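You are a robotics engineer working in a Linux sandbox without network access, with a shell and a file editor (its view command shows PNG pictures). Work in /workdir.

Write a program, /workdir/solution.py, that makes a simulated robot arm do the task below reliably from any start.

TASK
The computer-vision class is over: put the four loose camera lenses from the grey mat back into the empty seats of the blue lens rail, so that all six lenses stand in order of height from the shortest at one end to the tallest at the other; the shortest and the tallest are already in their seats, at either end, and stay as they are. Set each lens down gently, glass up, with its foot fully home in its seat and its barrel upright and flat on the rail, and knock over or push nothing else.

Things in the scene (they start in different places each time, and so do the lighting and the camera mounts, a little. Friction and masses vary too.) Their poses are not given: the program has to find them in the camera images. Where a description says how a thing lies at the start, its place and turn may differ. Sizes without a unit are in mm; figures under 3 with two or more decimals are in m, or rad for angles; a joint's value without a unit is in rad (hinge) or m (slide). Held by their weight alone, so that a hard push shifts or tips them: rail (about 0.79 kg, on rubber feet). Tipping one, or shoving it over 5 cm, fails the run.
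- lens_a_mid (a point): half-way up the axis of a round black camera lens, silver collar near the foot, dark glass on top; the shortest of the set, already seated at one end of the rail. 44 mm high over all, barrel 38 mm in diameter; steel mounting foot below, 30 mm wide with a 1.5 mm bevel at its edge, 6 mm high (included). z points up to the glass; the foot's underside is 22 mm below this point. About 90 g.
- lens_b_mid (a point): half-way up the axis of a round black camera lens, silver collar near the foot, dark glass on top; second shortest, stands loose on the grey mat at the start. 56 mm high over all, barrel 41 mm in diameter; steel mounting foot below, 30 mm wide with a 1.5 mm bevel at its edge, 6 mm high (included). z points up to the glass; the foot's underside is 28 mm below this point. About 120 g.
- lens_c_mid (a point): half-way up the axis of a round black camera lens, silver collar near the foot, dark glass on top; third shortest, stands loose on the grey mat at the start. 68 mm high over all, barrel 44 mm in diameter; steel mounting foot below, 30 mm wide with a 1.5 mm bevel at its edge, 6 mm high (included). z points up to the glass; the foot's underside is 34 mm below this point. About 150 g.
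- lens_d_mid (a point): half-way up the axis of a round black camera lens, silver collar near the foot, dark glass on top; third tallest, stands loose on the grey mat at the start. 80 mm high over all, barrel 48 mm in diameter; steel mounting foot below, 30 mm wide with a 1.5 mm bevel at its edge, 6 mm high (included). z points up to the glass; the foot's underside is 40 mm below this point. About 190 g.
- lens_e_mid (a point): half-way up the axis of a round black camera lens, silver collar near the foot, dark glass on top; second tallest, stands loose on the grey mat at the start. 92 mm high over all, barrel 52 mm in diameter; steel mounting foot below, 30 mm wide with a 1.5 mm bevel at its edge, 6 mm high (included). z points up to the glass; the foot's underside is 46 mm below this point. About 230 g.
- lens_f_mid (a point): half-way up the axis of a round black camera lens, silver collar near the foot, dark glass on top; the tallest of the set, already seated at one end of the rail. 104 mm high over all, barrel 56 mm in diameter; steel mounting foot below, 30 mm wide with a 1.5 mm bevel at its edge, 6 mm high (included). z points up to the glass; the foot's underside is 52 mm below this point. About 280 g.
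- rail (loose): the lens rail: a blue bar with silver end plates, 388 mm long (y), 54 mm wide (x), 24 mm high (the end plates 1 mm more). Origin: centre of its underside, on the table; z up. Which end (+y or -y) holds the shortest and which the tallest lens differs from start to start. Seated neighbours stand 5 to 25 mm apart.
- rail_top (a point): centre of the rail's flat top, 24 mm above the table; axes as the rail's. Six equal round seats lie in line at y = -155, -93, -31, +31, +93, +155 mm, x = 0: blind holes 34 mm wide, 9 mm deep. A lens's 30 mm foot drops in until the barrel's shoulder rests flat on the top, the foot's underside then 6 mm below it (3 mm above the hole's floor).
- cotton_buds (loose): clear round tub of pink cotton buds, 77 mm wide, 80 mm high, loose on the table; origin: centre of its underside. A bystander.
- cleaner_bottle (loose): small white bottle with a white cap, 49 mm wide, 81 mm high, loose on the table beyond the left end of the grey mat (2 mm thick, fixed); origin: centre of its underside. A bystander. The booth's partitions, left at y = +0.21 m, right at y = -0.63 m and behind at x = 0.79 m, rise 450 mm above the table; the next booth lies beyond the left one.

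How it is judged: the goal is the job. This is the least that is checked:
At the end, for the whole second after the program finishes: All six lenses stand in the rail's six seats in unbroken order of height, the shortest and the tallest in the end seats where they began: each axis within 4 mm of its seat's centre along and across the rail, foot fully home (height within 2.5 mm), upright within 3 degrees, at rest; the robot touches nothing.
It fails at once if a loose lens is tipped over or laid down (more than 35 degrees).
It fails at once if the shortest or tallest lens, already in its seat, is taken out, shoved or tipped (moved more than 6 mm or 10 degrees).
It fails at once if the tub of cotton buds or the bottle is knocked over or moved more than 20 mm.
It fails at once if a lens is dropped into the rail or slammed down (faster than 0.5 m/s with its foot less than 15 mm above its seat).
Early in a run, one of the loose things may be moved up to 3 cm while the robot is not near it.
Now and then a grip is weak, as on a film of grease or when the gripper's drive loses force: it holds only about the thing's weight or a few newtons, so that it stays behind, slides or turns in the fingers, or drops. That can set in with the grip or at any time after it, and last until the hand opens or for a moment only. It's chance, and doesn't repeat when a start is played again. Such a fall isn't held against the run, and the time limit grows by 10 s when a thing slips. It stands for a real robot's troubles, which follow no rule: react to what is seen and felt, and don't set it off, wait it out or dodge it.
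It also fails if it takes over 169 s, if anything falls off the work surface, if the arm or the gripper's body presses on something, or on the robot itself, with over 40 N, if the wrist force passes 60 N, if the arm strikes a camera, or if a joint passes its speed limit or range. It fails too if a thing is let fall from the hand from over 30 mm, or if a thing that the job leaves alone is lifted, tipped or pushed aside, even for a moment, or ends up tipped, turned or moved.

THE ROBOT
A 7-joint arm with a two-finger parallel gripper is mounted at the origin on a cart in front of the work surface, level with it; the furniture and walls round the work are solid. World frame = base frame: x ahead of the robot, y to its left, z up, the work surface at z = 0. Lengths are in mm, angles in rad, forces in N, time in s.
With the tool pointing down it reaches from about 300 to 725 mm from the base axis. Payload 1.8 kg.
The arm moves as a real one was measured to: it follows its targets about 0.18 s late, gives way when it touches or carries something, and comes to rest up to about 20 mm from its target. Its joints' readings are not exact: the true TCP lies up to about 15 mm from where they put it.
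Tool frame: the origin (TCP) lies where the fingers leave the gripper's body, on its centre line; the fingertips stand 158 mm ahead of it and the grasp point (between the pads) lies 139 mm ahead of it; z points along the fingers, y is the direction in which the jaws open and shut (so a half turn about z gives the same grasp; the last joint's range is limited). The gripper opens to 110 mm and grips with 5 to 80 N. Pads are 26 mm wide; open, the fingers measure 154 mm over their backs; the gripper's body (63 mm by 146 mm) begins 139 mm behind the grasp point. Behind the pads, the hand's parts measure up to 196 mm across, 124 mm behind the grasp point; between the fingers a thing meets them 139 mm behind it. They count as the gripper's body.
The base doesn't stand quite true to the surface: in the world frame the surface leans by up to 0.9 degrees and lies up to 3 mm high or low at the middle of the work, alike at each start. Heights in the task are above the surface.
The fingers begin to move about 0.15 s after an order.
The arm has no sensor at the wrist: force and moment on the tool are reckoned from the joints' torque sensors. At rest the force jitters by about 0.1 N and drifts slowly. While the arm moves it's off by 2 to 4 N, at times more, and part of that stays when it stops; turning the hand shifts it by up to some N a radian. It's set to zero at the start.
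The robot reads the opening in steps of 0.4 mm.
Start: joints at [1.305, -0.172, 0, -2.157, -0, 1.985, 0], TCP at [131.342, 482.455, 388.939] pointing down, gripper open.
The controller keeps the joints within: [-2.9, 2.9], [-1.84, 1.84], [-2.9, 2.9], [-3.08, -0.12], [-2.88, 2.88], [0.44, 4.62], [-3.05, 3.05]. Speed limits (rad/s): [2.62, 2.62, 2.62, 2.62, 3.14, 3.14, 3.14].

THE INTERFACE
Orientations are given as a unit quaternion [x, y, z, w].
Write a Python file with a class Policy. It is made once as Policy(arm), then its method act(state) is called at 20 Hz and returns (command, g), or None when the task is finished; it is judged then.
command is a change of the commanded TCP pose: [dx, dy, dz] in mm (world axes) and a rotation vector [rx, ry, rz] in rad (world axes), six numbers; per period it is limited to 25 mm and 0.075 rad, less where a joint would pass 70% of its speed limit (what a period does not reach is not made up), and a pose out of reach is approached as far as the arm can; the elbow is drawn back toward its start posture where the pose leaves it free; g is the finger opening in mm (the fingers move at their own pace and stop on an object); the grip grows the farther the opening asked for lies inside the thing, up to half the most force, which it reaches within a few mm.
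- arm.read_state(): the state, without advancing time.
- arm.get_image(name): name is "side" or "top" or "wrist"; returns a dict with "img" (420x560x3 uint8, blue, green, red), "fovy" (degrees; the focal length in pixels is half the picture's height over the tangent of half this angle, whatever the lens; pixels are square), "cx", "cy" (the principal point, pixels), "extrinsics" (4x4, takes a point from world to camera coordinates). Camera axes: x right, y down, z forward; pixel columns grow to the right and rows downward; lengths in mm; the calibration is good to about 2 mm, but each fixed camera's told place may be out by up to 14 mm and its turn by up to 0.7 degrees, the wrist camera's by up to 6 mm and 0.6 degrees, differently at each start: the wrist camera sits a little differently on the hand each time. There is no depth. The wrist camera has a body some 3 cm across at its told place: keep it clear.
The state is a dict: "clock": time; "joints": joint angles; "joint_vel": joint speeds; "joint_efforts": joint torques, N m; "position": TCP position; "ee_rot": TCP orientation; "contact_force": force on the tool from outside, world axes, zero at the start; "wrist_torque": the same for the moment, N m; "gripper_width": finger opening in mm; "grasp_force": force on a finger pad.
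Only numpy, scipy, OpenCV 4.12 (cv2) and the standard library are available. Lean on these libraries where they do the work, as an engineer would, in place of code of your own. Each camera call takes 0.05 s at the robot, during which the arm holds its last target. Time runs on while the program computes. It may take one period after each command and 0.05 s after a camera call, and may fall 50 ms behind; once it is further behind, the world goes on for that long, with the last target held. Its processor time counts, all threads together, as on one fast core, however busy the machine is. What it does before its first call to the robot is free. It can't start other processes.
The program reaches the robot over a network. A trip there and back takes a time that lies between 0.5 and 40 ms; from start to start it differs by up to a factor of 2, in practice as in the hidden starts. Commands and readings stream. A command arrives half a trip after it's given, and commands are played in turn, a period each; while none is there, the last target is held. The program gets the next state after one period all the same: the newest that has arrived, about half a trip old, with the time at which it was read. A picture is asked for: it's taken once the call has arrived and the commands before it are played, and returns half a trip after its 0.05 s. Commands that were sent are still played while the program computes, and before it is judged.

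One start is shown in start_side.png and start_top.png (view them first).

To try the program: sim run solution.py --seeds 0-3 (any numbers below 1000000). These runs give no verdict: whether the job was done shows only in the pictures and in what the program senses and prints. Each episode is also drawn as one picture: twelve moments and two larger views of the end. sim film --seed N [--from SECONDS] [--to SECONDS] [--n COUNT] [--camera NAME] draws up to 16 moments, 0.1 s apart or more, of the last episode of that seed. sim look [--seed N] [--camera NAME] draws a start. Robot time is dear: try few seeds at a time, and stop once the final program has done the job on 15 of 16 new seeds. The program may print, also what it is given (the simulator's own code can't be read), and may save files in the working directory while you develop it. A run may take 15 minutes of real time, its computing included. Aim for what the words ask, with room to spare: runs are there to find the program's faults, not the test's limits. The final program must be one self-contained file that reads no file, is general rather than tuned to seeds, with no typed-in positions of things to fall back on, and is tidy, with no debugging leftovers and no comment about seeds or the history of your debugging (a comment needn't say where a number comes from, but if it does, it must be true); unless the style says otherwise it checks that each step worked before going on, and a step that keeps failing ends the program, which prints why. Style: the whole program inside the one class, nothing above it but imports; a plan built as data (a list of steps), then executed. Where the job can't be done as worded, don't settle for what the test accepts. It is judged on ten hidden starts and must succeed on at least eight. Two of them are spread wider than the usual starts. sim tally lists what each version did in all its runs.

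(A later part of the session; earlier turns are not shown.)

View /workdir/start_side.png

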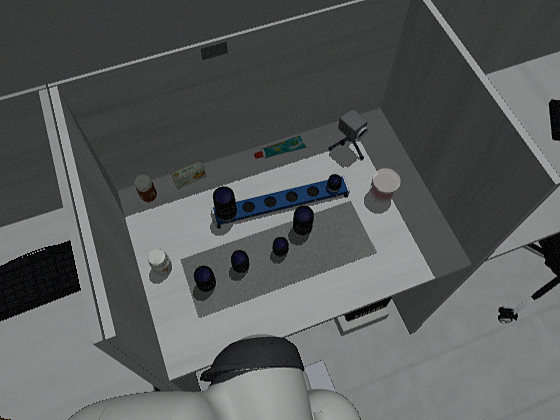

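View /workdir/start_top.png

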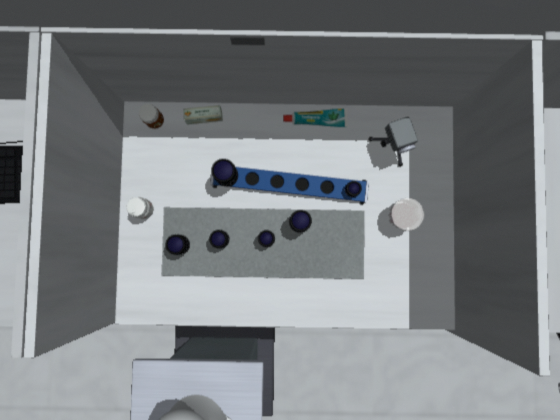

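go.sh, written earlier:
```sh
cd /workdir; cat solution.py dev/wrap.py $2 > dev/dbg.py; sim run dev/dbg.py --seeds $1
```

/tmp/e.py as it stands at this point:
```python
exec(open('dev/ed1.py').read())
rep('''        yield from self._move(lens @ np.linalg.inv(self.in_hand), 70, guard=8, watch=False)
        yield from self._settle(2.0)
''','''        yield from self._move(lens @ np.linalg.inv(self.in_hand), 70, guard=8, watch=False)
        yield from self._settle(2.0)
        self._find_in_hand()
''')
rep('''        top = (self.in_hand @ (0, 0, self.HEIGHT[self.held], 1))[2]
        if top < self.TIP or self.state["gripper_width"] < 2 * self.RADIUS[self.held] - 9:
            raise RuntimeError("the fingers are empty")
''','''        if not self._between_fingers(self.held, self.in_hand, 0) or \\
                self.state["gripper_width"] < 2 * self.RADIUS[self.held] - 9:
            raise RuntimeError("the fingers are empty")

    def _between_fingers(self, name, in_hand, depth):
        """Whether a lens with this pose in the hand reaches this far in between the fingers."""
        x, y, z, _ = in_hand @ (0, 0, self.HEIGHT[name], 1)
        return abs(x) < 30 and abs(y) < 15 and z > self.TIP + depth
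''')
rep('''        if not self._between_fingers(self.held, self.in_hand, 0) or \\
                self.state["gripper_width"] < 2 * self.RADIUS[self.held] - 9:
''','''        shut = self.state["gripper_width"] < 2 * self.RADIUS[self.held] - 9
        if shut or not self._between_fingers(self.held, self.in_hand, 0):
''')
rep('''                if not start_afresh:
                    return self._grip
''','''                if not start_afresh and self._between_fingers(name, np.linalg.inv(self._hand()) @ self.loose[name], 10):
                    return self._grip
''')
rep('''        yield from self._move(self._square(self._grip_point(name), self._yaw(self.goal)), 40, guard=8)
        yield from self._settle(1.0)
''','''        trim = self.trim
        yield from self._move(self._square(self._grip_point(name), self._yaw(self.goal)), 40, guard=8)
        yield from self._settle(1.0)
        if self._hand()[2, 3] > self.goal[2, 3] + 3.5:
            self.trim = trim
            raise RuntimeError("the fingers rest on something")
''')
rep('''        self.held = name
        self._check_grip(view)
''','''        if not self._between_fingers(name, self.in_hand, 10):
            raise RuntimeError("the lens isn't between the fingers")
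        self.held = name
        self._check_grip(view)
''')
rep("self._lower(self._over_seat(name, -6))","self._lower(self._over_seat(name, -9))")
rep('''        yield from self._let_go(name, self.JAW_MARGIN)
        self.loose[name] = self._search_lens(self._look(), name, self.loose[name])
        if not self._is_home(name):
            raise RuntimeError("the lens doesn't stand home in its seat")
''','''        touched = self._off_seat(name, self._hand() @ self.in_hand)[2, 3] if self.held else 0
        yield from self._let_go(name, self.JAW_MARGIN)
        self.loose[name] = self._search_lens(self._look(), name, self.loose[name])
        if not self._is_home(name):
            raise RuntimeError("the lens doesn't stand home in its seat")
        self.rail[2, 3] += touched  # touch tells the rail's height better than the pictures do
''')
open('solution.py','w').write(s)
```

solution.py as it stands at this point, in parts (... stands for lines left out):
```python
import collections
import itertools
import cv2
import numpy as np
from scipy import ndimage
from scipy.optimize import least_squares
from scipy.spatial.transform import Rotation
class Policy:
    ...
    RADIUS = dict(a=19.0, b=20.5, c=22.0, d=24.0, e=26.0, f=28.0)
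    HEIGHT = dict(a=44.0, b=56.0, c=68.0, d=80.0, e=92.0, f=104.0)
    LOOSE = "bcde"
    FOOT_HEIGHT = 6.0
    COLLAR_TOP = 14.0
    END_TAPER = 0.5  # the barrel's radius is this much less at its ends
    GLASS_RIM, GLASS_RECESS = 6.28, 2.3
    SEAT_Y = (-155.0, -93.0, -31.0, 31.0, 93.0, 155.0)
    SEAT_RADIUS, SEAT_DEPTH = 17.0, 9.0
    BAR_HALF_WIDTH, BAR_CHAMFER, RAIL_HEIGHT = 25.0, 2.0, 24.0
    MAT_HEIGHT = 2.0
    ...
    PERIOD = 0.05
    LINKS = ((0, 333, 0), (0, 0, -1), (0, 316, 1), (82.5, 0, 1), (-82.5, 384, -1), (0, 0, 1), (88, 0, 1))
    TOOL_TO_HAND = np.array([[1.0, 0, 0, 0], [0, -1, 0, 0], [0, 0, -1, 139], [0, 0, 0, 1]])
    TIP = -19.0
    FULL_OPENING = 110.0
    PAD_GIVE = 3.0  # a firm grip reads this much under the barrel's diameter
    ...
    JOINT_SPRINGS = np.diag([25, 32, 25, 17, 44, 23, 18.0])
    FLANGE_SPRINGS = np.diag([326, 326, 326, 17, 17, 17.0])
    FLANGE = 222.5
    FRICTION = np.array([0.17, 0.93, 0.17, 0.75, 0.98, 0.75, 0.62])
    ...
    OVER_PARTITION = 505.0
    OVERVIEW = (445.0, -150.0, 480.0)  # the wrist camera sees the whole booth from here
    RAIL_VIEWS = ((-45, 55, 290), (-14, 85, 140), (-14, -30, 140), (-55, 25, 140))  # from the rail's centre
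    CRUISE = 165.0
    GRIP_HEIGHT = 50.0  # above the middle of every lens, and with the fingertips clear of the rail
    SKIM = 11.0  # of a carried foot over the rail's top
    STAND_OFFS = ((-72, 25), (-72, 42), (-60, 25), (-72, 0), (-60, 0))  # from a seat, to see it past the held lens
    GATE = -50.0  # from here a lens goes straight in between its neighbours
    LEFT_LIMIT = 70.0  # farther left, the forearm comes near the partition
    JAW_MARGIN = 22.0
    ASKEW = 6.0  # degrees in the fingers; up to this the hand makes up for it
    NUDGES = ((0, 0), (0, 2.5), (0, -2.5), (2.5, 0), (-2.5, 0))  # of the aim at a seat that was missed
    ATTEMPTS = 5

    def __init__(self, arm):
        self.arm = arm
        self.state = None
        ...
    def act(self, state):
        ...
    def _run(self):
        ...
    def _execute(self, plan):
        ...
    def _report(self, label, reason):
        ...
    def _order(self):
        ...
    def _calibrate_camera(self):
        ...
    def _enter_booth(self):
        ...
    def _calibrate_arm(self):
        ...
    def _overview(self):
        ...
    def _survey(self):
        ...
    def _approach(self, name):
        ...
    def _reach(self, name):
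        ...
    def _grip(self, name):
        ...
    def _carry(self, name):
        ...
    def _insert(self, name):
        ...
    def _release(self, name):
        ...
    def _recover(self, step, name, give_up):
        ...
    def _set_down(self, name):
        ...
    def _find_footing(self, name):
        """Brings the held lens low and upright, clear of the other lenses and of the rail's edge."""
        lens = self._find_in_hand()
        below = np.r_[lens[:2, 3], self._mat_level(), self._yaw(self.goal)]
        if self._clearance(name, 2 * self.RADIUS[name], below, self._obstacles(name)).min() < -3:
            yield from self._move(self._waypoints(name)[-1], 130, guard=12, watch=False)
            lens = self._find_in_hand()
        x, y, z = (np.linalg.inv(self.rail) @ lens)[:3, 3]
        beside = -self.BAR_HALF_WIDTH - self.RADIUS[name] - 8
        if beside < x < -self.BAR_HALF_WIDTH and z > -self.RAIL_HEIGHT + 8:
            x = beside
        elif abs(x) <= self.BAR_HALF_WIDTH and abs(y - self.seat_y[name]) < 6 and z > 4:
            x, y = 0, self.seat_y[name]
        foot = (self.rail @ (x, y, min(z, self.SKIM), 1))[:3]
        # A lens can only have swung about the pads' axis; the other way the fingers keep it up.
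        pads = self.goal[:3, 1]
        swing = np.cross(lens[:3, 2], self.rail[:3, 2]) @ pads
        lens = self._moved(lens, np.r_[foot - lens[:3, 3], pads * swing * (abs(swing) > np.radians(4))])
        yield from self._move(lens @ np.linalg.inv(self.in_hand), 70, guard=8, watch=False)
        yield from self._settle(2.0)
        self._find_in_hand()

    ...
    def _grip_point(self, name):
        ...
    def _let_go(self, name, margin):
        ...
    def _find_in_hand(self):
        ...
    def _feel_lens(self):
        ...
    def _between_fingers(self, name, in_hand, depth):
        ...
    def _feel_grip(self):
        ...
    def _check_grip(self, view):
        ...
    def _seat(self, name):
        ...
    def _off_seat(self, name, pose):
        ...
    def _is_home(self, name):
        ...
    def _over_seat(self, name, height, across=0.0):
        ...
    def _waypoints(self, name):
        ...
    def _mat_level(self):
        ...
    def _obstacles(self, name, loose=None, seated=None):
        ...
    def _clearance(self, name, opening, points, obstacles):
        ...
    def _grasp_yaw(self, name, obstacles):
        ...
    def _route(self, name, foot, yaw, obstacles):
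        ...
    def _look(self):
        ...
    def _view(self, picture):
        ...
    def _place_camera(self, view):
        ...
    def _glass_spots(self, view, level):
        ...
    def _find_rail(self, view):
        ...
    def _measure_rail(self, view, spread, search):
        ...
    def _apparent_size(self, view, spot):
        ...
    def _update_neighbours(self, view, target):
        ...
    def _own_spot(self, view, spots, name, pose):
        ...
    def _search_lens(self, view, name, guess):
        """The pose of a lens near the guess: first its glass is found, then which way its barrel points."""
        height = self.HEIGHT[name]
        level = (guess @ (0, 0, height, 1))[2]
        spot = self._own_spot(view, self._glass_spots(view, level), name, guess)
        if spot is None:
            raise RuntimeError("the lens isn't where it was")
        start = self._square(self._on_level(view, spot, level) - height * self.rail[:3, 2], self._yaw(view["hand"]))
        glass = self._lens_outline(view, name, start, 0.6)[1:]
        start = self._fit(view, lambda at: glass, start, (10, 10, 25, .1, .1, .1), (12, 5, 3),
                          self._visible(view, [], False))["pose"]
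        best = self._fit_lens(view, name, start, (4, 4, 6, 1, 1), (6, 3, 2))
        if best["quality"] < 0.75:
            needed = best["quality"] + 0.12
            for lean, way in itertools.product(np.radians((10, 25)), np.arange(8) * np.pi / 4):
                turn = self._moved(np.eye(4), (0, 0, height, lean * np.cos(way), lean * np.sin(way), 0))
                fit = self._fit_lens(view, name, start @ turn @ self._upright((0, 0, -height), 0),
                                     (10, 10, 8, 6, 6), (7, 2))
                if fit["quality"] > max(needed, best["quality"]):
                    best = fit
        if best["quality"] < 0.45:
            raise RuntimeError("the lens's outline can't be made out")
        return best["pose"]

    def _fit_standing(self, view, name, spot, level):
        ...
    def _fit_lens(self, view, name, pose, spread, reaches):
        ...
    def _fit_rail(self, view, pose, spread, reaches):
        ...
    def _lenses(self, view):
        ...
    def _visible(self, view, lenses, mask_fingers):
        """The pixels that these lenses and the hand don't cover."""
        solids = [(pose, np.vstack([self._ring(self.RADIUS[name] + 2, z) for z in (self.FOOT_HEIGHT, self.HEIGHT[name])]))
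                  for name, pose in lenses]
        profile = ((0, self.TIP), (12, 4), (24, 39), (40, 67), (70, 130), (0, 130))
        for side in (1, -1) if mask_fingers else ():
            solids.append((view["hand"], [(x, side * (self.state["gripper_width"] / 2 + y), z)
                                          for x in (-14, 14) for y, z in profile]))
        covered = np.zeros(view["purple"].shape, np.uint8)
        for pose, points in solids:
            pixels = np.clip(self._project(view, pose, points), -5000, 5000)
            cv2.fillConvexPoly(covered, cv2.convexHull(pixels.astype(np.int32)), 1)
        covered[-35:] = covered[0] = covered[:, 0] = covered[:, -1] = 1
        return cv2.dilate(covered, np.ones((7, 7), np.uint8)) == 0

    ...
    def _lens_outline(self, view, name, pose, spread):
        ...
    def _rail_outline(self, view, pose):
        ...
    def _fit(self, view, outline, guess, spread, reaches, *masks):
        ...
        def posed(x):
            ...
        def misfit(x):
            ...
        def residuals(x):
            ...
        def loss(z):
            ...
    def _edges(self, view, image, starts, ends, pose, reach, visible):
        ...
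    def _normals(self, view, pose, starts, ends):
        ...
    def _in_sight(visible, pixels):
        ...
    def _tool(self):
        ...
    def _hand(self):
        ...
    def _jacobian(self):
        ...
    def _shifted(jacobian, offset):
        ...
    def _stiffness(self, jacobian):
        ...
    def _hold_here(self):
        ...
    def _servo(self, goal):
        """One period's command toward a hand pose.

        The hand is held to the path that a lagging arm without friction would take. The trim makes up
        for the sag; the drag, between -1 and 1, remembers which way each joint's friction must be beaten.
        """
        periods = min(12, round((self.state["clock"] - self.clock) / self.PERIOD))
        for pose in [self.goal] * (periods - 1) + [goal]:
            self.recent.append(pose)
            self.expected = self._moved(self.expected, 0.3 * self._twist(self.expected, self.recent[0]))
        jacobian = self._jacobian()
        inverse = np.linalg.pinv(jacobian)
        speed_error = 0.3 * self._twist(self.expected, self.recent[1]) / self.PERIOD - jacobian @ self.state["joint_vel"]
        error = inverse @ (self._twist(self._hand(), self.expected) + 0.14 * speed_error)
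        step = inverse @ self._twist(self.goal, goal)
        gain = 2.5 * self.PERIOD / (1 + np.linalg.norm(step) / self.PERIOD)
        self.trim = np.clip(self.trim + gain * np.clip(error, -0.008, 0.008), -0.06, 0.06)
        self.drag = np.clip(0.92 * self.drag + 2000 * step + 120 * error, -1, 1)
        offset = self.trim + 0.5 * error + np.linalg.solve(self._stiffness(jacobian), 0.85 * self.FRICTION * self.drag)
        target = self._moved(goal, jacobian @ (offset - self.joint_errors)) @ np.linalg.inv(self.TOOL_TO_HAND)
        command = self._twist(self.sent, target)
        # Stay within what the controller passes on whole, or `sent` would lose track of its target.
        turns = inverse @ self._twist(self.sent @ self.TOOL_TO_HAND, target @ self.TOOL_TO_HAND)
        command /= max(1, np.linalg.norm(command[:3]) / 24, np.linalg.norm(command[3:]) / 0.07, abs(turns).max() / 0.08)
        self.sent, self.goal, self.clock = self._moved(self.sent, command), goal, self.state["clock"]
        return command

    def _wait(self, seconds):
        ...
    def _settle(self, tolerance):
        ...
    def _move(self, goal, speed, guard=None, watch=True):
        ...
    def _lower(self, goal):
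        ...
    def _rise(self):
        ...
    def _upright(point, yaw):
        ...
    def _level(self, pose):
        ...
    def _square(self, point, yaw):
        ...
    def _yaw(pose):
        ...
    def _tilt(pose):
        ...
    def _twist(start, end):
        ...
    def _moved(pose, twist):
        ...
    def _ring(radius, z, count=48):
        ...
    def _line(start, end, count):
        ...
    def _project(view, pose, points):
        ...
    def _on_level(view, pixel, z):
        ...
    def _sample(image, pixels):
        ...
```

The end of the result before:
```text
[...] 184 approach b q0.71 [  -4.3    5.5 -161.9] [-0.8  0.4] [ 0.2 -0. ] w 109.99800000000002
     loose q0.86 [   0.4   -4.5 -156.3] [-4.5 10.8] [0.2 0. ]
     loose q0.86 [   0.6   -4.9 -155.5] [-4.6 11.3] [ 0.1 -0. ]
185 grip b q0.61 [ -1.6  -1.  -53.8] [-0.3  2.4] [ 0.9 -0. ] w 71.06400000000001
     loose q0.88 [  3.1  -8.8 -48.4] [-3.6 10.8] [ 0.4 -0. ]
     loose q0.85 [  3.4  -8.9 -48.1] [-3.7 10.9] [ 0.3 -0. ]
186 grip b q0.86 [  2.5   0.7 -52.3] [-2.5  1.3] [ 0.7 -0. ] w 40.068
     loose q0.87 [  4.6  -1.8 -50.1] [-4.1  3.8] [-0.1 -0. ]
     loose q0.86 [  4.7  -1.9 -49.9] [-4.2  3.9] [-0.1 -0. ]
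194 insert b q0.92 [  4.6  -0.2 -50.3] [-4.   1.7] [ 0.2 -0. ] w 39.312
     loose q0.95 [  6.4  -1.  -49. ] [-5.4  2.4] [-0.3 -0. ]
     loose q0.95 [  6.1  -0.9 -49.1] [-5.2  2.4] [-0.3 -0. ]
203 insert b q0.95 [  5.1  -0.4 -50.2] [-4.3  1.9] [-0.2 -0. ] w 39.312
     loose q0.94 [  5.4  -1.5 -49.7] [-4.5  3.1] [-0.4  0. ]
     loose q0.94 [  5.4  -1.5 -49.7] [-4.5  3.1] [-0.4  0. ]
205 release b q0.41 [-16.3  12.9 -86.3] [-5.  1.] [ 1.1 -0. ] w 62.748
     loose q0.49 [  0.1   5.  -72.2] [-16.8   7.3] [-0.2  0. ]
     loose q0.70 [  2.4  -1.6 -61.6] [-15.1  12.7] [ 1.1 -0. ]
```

```bash
cd /workdir/dev && cat > t10.py <<'E'
import pickle,glob,numpy as np,sys
sys.path.insert(0,'/workdir');from solution import Policy as P
for fn in sorted(glob.glob('logs/*.pk'))[-14:]:
    try:L=pickle.load(open(fn,'rb'))
    except Exception: continue
    o=[]
    for f in L['fits']:
        if f['kind']=='rim' and f['tag'].startswith('insert') :
            k=f['pic']+1
            if k>=len(L['pics']): continue
            s=L['pics'][k]['snap']
            if s['held']: o.append('%s %.1f/%.1f'%(s['held'],P._tilt(s['in_hand']),s['state']['gripper_width']-2*P.RADIUS[s['held']]))
    print(fn,*o,sep='  ')
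E
python3 t10.py
```

```text
logs/2208538.pk
logs/2222346.pk  c 1.1/-2.4  e 0.3/-2.5  d 3.1/-2.6  b 0.7/-4.0
logs/2223547.pk  d 0.8/-2.6  c 0.8/-2.4  b 0.7/-2.8  e 0.5/-3.2  e 0.6/-3.2
logs/2227931.pk  e 0.7/-2.5  c 1.2/-2.4  d 0.3/-2.6  b 1.3/-2.8
logs/2228048.pk  e 0.5/-2.5  d 0.8/-2.6  c 1.1/-2.4  b 1.2/-2.8
logs/2228248.pk  e 0.8/-2.5  d 0.7/-2.6  c 1.4/-2.8  b 1.3/-2.8
logs/2229602.pk  e 0.7/-3.2  d 0.9/-3.4  c 1.1/-3.6  b 1.0/-4.3
logs/2232631.pk  e 0.4/-2.5  c 0.9/-2.4  d 0.5/-2.6  b 0.9/-2.8
logs/2233913.pk  e 0.6/-3.2  c 1.3/-3.6  b 1.1/-4.3  d 0.9/-3.0
logs/2237496.pk  e 0.5/-2.5  e 0.6/-2.5  d 0.7/-2.6  d 0.8/-2.3  c 1.2/-3.2  b 0.9/-4.0
logs/2239324.pk  e 0.8/-2.5  e 1.9/-2.5  c 1.5/-3.2  c 1.1/-3.2  d 0.9/-3.0  b 1.2/-4.0  b 0.5/-3.6  b 0.6/-3.6  b 1.1/-3.6  b 1.2/-3.6
logs/2245374.pk  e 0.8/-2.5  e 0.8/-2.5  c 0.8/-2.4  c 3.0/-2.8  d 0.7/-3.0  b 1.1/-4.0  b 1.0/-4.0
logs/2251476.pk  e 0.8/-2.5  c 0.8/-2.4  d 0.8/-2.6  d 0.9/-2.6  b 1.2/-2.8  b 5.1/-0.9  b 4.4/-1.7  b 1.4/-2.8
logs/2255582.pk  e 0.2/-2.5  e 2.7/-2.5  d 0.1/-3.0  d 2.9/-2.6  c 0.3/-3.2  b 0.4/-4.0
```

```bash
cd /workdir && cat > /tmp/e.py <<'E'
exec(open('dev/ed1.py').read())
rep("ASKEW = 6.0","ASKEW = 3.5")
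rep('''        if beside < x < -self.BAR_HALF_WIDTH and z > -self.RAIL_HEIGHT + 8:
            x = beside
        elif abs(x) <= self.BAR_HALF_WIDTH and abs(y - self.seat_y[name]) < 6 and z > 4:
''','''        hanging = z > 4  # one that has sunk onto the rail would be dragged over
        if hanging and beside < x < -self.BAR_HALF_WIDTH:
            x = beside
        elif hanging and abs(x) <= self.BAR_HALF_WIDTH and abs(y - self.seat_y[name]) < 6:
''')
rep('''            for lean, way in itertools.product(np.radians((10, 25)), np.arange(8) * np.pi / 4):
''','''            for lean, way in ((0, 0), *itertools.product(np.radians((10, 25)), np.arange(8) * np.pi / 4)):
''')
rep('''                    best = fit
        if best["quality"] < 0.45:''','''                    best = fit
                if best["quality"] > 0.87:
                    break
        if best["quality"] < 0.45:''')
open('solution.py','w').write(s)
E
python3 /tmp/e.py; bash dev/go.sh 22,19 dev/slip.py; sim tally | tail -2
```

```text
seed 22: ran (131.69 s, 1.8 s of it while the program computed)
  peaks (forces smoothed over 0.04 s; joint_speed as a share of its limit): {'wrist_N': 9.17, 'joint_speed': 0.4}
  printed:
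    order ['e', 'd', 'c', 'b'] rail [645.92 -98.48  21.82] dq [-0.01 -2.43 -3.9  -3.47 14.68 -6.1  -7.1 ] sizes [-3.89 -2.85 -1.72 -0.29  0.99  2.98]
    
    26.9 SLIP ('e', True) case 2 [-28.15  -0.87  17.23]
    27.3 s: insert e failed: the lens slipped in the fingers
    30.7 e low: foot [ -9.4   -0.55 -20.16] Fmax [2.18 2.16 6.4 ] 40.3 e low: foot [ 0.06 -0.19 -1.09] Fmax [2.46 1.71 5.72] | seen [ 0.06 -0.19 -1.09] up [-0.05  0.11] w -2.5 | free [-0.41 -0.21 -0.47] tilt 0.3 q 0.98
    
    52.7 SLIP ('d', 0) case 3 [-14.84  -0.1   17.51]
    52.8 s: insert d failed: the grip has weakened to 14 N
    56.1 d low: foot [ -9.06   0.77 -16.48] Fmax [2.03 2.38 1.96] 65.4 d low: foot [ 0.04  0.22 -0.12] Fmax [1.95 1.42 7.71] | seen [ 0.04  0.22 -0.12] up [-0.19  0.19] w -1.9 | free [-0.38  0.23 -0.05] tilt 0.2 q 0.95
    
    74.7 SLIP ('c', True) case 0 [-204.08 -196.5    16.55]
    75.0 s: carry c failed: the lens slipped in the fingers
    80.1 c low: foot [-196.57 -178.64  -57.57] Fmax [1.85 2.63 2.12] 92.9 c low: foot [ 0.   -0.1  -0.36] Fmax [2.46 3.32 7.3 ] | seen [ 0.   -0.1  -0.36] up [-0.21  0.13] w -2.4 | free [-0.43  0.61 -0.82] tilt 0.2 q 0.94
    
    105.5 SLIP ('b', 0) case 1 [-45.25   1.89  17.71]
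    105.6 s: insert b failed: the grip has weakened to 14 N
    110.4 b low: foot [-39.79   1.86 -35.9 ] Fmax [2.39 3.02 5.37] 115.2 s: insert b failed: the lens is askew in the fingers
    119.8 b low: foot [-72.58  24.52 -18.44] Fmax [2.43 2.12 5.92] 128.7 b low: foot [ 0.08 -0.13  0.76] Fmax [2.03 3.5  7.91] | seen [ 0.08 -0.13  0.76] up [-0.21  0.03] w -2.8 | free [ 0.37  0.64 -0.57] tilt 0.5 q 0.94
    Done: all six lenses stand in their seats.
    log /workdir/dev/logs/2260435.pk
seed 19: ran (131.52 s, 1.69 s of it while the program computed)
  peaks (forces smoothed over 0.04 s; joint_speed as a share of its limit): {'wrist_N': 11.48, 'joint_speed': 0.36}
  printed:
    order ['e', 'c', 'd', 'b'] rail [ 605.81 -226.91   22.93] dq [-0.   -1.78 -3.11 -0.71 16.63 -7.41 -8.33] sizes [-3.59 -2.73 -1.64 -0.05  1.15  3.1 ]
    
    27.6 SLIP ('e', True) case 2 [-28.56  -1.06  17.17]
    28.0 s: insert e failed: the lens slipped in the fingers
    31.5 e low: foot [ -9.24   0.25 -19.82] Fmax [1.24 2.14 5.53] 40.6 e low: foot [ 0.1   0.03 -0.89] Fmax [2.01 3.07 8.38] | seen [ 0.1   0.03 -0.89] up [-0.53  0.24] w -2.5 | free [ 0.12  0.78 -0.48] tilt 0.4 q 0.94
    
    53.6 SLIP ('c', 0) case 3 [-13.97   1.75  17.59]
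    53.7 s: insert c failed: the grip has weakened to 14 N
    57.0 c low: foot [ -9.73   1.84 -16.71] Fmax [1.94 2.43 1.48] 66.2 c low: foot [-0.05  0.16 -1.06] Fmax [2.24 1.86 6.27] | seen [-0.05  0.16 -1.06] up [-0.74  0.12] w -2.0 | free [ 1.15  1.1  -0.95] tilt 0.4 q 0.86
    
    75.3 SLIP ('d', True) case 0 [-156.4   193.74   18.28]
    75.7 s: carry d failed: the lens slipped in the fingers
    80.7 d low: foot [-147.68  174.88  -61.66] Fmax [2.65 1.91 1.74] 92.6 d low: foot [-0.07  0.26 -1.48] Fmax [2.17 1.93 6.41] | seen [-0.07  0.26 -1.48] up [-0.82  0.03] w -3.0 | free [-0.38  1.05 -0.59] tilt 0.3 q 0.92
    98.8 s: grip b failed: the grip has weakened to 9 N
    100.8 b low: foot [-164.63   82.54  -23.16] Fmax [0.56 0.71 1.04] 
    107.9 SLIP ('b', 0) case 1 [-41.96  -0.55  18.31]
    107.9 s: insert b failed: the grip has weakened to 14 N
    109.9 b low: foot [-42.76   1.44  -1.53] Fmax [7.78 0.89 8.03] 115.5 s: insert b failed: the lens is askew in the fingers
    119.6 b low: foot [-75.28  23.52 -14.31] Fmax [2.31 1.98 7.64] 128.4 b low: foot [-0.01 -0.06 -1.3 ] Fmax [2.76 2.33 8.28] | seen [-0.01 -0.06 -1.3 ] up [-0.92 -0.01] w -4.0 | free [-0.54  1.79 -1.34] tilt 1.2 q 0.88
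    Done: all six lenses stand in their seats.
    log /workdir/dev/logs/2261202.pk
seed 19 drawn, picture: /workdir/pics/film_20_19.png
seed 22 drawn, picture: /workdir/pics/film_20_22.png
2 run
version 11, dev/dbg.py: 2 runs, on seeds 19,22; peak wrist force 12 N, highest fall 9 mm, largest shift of a thing to be left alone 1 mm
The program as it stands hasn't run.
```

```bash
cd /workdir && awk 'length>120{print FILENAME":"NR": "length}' solution.py; python3 - <<'E'
import re
s=open('/workdir/solution.py').read()
for n in set(re.findall(r'def (_\w+)',s))|set(re.findall(r'\b([A-Z][A-Z_]{2,})\b',s))|set(re.findall(r'self\.(\w+)',s)):
    if len(re.findall(r'\b'+n+r'\b',s))<2: print('unused',n)
E
python3 -m pyflakes solution.py 2>&1|head; sed -n 255,440p solution.py
```

```text
solution.py:697: 122
solution.py:856: 121
unused INTER_LINEAR
unused BORDER_REPLICATE
unused __init__
        self.opening = 2 * self.RADIUS[name] + self.JAW_MARGIN + 0.7 * self._tilt(self.loose[name])
        yield from self._move(self._square((*point[:2], self.goal[2, 3]), yaw), 150)
        yield from self._move(self._square(point, yaw), 140, guard=12)

    def _grip(self, name):
        """Centres the fingers on the barrel, closes them and checks what they hold."""
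        yield from self._settle(2.0)
        self.loose[name] = lens = self._search_lens(self._look(), name, self.loose[name])
        if self._tilt(lens) < 2.5 and all(failed != name for _, failed in self.failures):
            # An untouched lens, the taller the better, shows the table's lean more truly than the narrow rail.
            lean = np.cross(self.rail[:3, 2], lens[:3, 2]) * (self.HEIGHT[name] / self.HEIGHT["f"]) ** 3
            self.rail = self._moved(self.rail, np.r_[0, 0, 0, lean])
        trim = self.trim
        yield from self._move(self._square(self._grip_point(name), self._yaw(self.goal)), 40, guard=8)
        yield from self._settle(1.0)
        if self._hand()[2, 3] > self.goal[2, 3] + 3.5:
            self.trim = trim
            raise RuntimeError("the fingers rest on something")
        self.opening = 2 * self.RADIUS[name] - 12
        yield from self._wait(0.7)
        diameter = self.state["gripper_width"] + self.PAD_GIVE
        felt = min(self.loose, key=lambda other: abs(2 * self.RADIUS[other] - diameter))
        if felt != name and abs(2 * self.RADIUS[felt] - diameter) < 1 and self.state["grasp_force"] > 35:
            self.loose[name], self.loose[felt] = self.loose[felt], self.loose[name]
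            raise RuntimeError(f"it is as wide as lens {felt}")
        view = self._look()
        self.in_hand = np.linalg.inv(view["hand"]) @ self._search_lens(view, name, self.loose[name])
        if not self._between_fingers(name, self.in_hand, 10):
            raise RuntimeError("the lens isn't between the fingers")
        self.held = name
        self._check_grip(view)

    def _carry(self, name):
        """Takes the lens, as low as the things around allow, to a point beside its seat."""
        for goal, speed in zip(self._waypoints(name), (70, 120, 120)):
            yield from self._move(goal, speed, guard=12)
        yield from self._settle(1.5)

    def _insert(self, name):
        """Measures lens and seat in one picture, moves over the seat and lowers until it touches."""
        view = self._look()
        self.in_hand = self._check_grip(view)
        if self._tilt(self.in_hand) > self.ASKEW:
            raise RuntimeError("the lens is askew in the fingers")
        self._measure_rail(view, (5, 5, 1.5, .15, .1, .4), 22)
        skim = self.FOOT_HEIGHT + self.SKIM
        height = self._off_seat(name, self.goal @ self.in_hand)[2, 3]
        height = height if height > skim + 15 else skim
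        yield from self._move(self._over_seat(name, height, self.GATE), 70, guard=8)
        yield from self._move(self._over_seat(name, height), 70, guard=8)
        if height > skim:
            yield from self._move(self._over_seat(name, skim), 70, guard=8)
        yield from self._settle(0.7)
        self._check_grip(self._look())
        yield from self._lower(self._over_seat(name, -9))
        self._check_grip(self._look())
        proud = self._off_seat(name, self._hand() @ self.in_hand)[2, 3]
        if proud > 2.8:
            yield from self._move(self._over_seat(name, height), 50)
            yield from self._move(self._over_seat(name, height, self.GATE), 70, guard=8)
            self.misses[name] += 1
            raise RuntimeError(f"the foot stopped {proud:.1f} mm short of home")

    def _release(self, name):
        """Lets go, sees that the lens stands in its seat and lifts the hand clear."""
        touched = self._off_seat(name, self._hand() @ self.in_hand)[2, 3] if self.held else 0
        yield from self._let_go(name, self.JAW_MARGIN)
        self.loose[name] = self._search_lens(self._look(), name, self.loose[name])
        if not self._is_home(name):
            raise RuntimeError("the lens doesn't stand home in its seat")
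        self.rail[2, 3] += touched  # touch tells the rail's height better than the pictures do
        self.seated.add(name)
        del self.loose[name]
        yield from self._rise()

    def _recover(self, step, name, give_up):
        """Brings hand and lens into a known state after a failed step; returns the step to go on with."""
        self._hold_here()
        yield from self._wait(0.25)
        if self.held:
            try:
                self._check_grip(self._look())
                firm = self._tilt(self.in_hand) <= self.ASKEW
            except RuntimeError:
                firm = False
            start_afresh = give_up or self.failures[step, name] == 3
            if firm and not start_afresh:
                return self._carry
            try:
                yield from self._set_down(name)
                if self._is_home(name):
                    return self._release
                if not start_afresh and self._between_fingers(name, np.linalg.inv(self._hand()) @ self.loose[name], 10):
                    return self._grip
            except RuntimeError as reason:
                self._report(f"setting down {name}", reason)
            yield from self._let_go(name, self.JAW_MARGIN)
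            if firm:
                self.loose = {}
        elif self.opening < 2 * self.RADIUS[name] + self.JAW_MARGIN:
            yield from self._let_go(name, self.JAW_MARGIN)
        yield from self._rise()
        return self._approach

    def _set_down(self, name):
        """Stands the held lens on whatever lies below and opens the fingers just enough to free it."""
        try:
            yield from self._find_footing(name)
        except RuntimeError as reason:
            self._report(f"finding a place for {name}", reason)
            self._hold_here()
        self._feel_lens()
        x, _, z = (np.linalg.inv(self.rail) @ self.goal)[:3, 3]
        floor = -self.FOOT_HEIGHT if abs(x) < self.BAR_HALF_WIDTH else -self.RAIL_HEIGHT
        depth = max(0, z - self.GRIP_HEIGHT - floor) + 4
        yield from self._lower(self._moved(self.goal, np.r_[-depth * self.rail[:3, 2], 0, 0, 0]))
        self._feel_lens()
        yield from self._let_go(name, 9)
        self.loose[name] = self._search_lens(self._look(), name, self.loose[name])

    def _find_footing(self, name):
        """Brings the held lens low and upright, clear of the other lenses and of the rail's edge."""
        lens = self._find_in_hand()
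        below = np.r_[lens[:2, 3], self._mat_level(), self._yaw(self.goal)]
        if self._clearance(name, 2 * self.RADIUS[name], below, self._obstacles(name)).min() < -3:
            yield from self._move(self._waypoints(name)[-1], 130, guard=12, watch=False)
            lens = self._find_in_hand()
        x, y, z = (np.linalg.inv(self.rail) @ lens)[:3, 3]
        beside = -self.BAR_HALF_WIDTH - self.RADIUS[name] - 8
        hanging = z > 4  # one that has sunk onto the rail would be dragged over
        if hanging and beside < x < -self.BAR_HALF_WIDTH:
            x = beside
        elif hanging and abs(x) <= self.BAR_HALF_WIDTH and abs(y - self.seat_y[name]) < 6:
            x, y = 0, self.seat_y[name]
        foot = (self.rail @ (x, y, min(z, self.SKIM), 1))[:3]
        # A lens can only have swung about the pads' axis; the other way the fingers keep it up.
        pads = self.goal[:3, 1]
        swing = np.cross(lens[:3, 2], self.rail[:3, 2]) @ pads
        lens = self._moved(lens, np.r_[foot - lens[:3, 3], pads * swing * (abs(swing) > np.radians(4))])
        yield from self._move(lens @ np.linalg.inv(self.in_hand), 70, guard=8, watch=False)
        yield from self._settle(2.0)
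        self._find_in_hand()

    # ------------------------------------------------------------------ the grip

    def _grip_point(self, name):
        return (self.loose[name] @ (0, 0, self.GRIP_HEIGHT, 1))[:3]

    def _let_go(self, name, margin):
        if self.held:
            self.loose[name], self.held = self._hand() @ self.in_hand, None
        self.opening = 2 * self.RADIUS[name] + margin
        yield from self._wait(0.45)

    def _find_in_hand(self):
        """Finds a held lens again that may have slid or turned a long way; returns its pose."""
        self._feel_lens()
        view = self._look()
        lens = self._search_lens(view, self.held, view["hand"] @ self.in_hand)
        self.in_hand = np.linalg.inv(view["hand"]) @ lens
        self._feel_lens()
        return lens

    def _feel_lens(self):
        shut = self.state["gripper_width"] < 2 * self.RADIUS[self.held] - 9
        if shut or not self._between_fingers(self.held, self.in_hand, 0):
            raise RuntimeError("the fingers are empty")

    def _between_fingers(self, name, in_hand, depth):
        """Whether a lens with this pose in the hand reaches this far in between the fingers."""
        x, y, z, _ = in_hand @ (0, 0, self.HEIGHT[name], 1)
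        return abs(x) < 30 and abs(y) < 15 and z > self.TIP + depth

    def _feel_grip(self):
        if self.state["grasp_force"] < 28:
            raise RuntimeError(f"the grip has weakened to {self.state['grasp_force']:.0f} N")

    def _check_grip(self, view):
        """Fails unless the lens is held firmly and where it was; returns its pose in the hand."""
        self._feel_grip()
        before = view["hand"] @ self.in_hand
        fit = self._fit_lens(view, self.held, before, (3, 1, 4, .5, 1), (8, 2))
        top = [[0, 0, self.HEIGHT[self.held]]]
        shift = np.linalg.norm(self._project(view, fit["pose"], top) - self._project(view, before, top))
        if fit["quality"] < 0.45 or shift > 2.5:
            raise RuntimeError("the lens slipped in the fingers")
```

```bash
cd /workdir && cat > /tmp/e.py <<'E'
exec(open('dev/ed1.py').read())
rep('''        if self._tilt(lens) < 2.5 and all(failed != name for _, failed in self.failures):
''','''        upright = self._tilt(lens) < 2.5
        if upright and all(failed != name for _, failed in self.failures):
''')
rep('''        if felt != name and abs(2 * self.RADIUS[felt] - diameter) < 1 and self.state["grasp_force"] > 35:''',
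'''        if upright and felt != name and abs(2 * self.RADIUS[felt] - diameter) < 1 and self.state["grasp_force"] > 35:''')
rep('''        solids = [(pose, np.vstack([self._ring(self.RADIUS[name] + 2, z) for z in (self.FOOT_HEIGHT, self.HEIGHT[name])]))
                  for name, pose in lenses]
''','''        solids = [(pose, np.vstack([self._ring(self.RADIUS[name] + 2, z)
                                    for z in (self.FOOT_HEIGHT, self.HEIGHT[name])])) for name, pose in lenses]
''')
rep('''        speed_error = 0.3 * self._twist(self.expected, self.recent[1]) / self.PERIOD - jacobian @ self.state["joint_vel"]
''','''        expected_speed = 0.3 * self._twist(self.expected, self.recent[1]) / self.PERIOD
        speed_error = expected_speed - jacobian @ self.state["joint_vel"]
''')
rep('''            self.trim = trim
            raise''','''            self.trim = trim  # as it was before it began to press
            raise''')
open('solution.py','w').write(s)
E
python3 /tmp/e.py; awk 'length>120' solution.py; md5sum solution.py; sim run solution.py --seeds 100-103
```

```text
9723da09fe0fad47d2e76fdaf3a4b01d  solution.py
seed 100: ran (81.82 s, 1.38 s of it while the program computed)
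  peaks (forces smoothed over 0.04 s; joint_speed as a share of its limit): {'wrist_N': 6.62, 'joint_speed': 0.39}
  printed:
    Done: all six lenses stand in their seats.
seed 101: ran (85.6 s, 1.53 s of it while the program computed)
  peaks (forces smoothed over 0.04 s; joint_speed as a share of its limit): {'wrist_N': 5.29, 'joint_speed': 0.43}
  printed:
    Done: all six lenses stand in their seats.
seed 102: ran (80.98 s, 1.18 s of it while the program computed)
  peaks (forces smoothed over 0.04 s; joint_speed as a share of its limit): {'wrist_N': 5.79, 'joint_speed': 0.42}
  printed:
    Done: all six lenses stand in their seats.
seed 103: ran (88.24 s, 1.79 s of it while the program computed)
  peaks (forces smoothed over 0.04 s; joint_speed as a share of its limit): {'wrist_N': 6.45, 'joint_speed': 0.4}
  printed:
    Done: all six lenses stand in their seats.
seed 100 drawn, picture: /workdir/pics/film_24_100.png
seed 101 drawn, picture: /workdir/pics/film_24_101.png
seed 102 drawn, picture: /workdir/pics/film_24_102.png
seed 103 drawn, picture: /workdir/pics/film_24_103.png
4 run
```

View /workdir/pics/film_24_100.png

```bash
cd /workdir && sim run solution.py --seeds 104-107; sim tally | tail -2
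```

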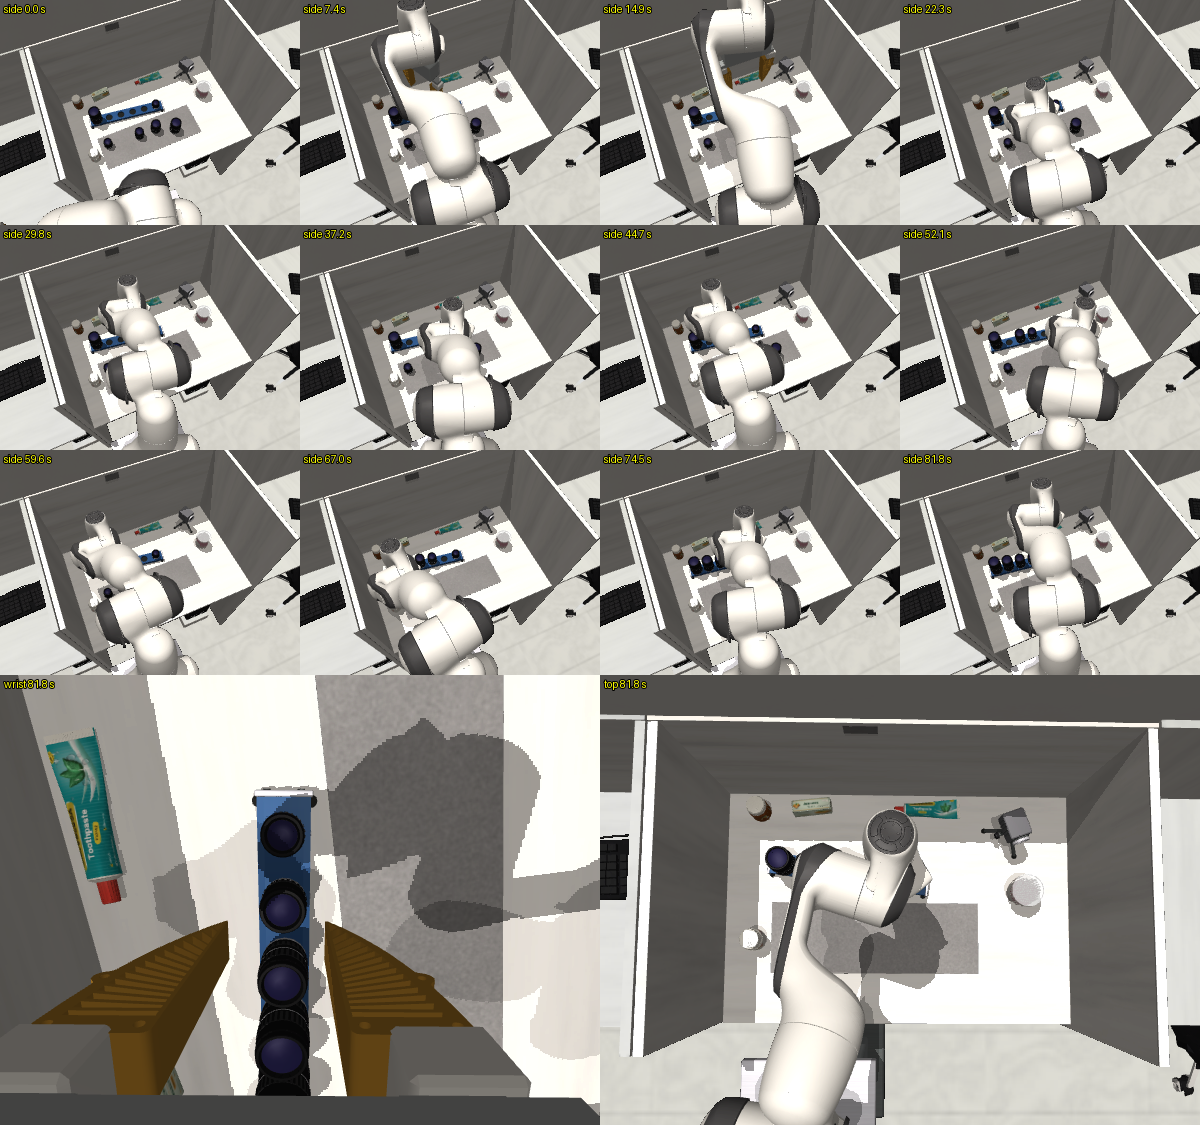

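```text
seed 104: ran (90.37 s, 1.56 s of it while the program computed)
  peaks (forces smoothed over 0.04 s; joint_speed as a share of its limit): {'wrist_N': 7.5, 'joint_speed': 0.39}
  printed:
    55.0 s: approach c failed: the lens's outline can't be made out
    Done: all six lenses stand in their seats.
seed 105: ran (90.61 s, 1.48 s of it while the program computed)
  peaks (forces smoothed over 0.04 s; joint_speed as a share of its limit): {'wrist_N': 5.9, 'joint_speed': 0.45}
  printed:
    54.8 s: grip c failed: the grip has weakened to 9 N
    73.0 s: grip b failed: the grip has weakened to 13 N
    Done: all six lenses stand in their seats.
seed 106: ran (82.11 s, 1.05 s of it while the program computed)
  peaks (forces smoothed over 0.04 s; joint_speed as a share of its limit): {'wrist_N': 8.07, 'joint_speed': 0.35}
  printed:
    Done: all six lenses stand in their seats.
seed 107: ran (90.94 s, 1.18 s of it while the program computed)
  peaks (forces smoothed over 0.04 s; joint_speed as a share of its limit): {'wrist_N': 8.12, 'joint_speed': 0.41}
  printed:
    74.3 s: carry c failed: the grip has weakened to 10 N
    Done: all six lenses stand in their seats.
seed 104 drawn, picture: /workdir/pics/film_28_104.png
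seed 105 drawn, picture: /workdir/pics/film_28_105.png
seed 106 drawn, picture: /workdir/pics/film_28_106.png
seed 107 drawn, picture: /workdir/pics/film_28_107.png
4 run
version 11, dev/dbg.py: 2 runs, on seeds 19,22; peak wrist force 12 N, highest fall 9 mm, largest shift of a thing to be left alone 1 mm
version 12, solution.py as it stands: 8 runs, on seeds 100-107; peak wrist force 8 N, highest fall 0 mm, largest shift of a thing to be left alone 0 mm
```

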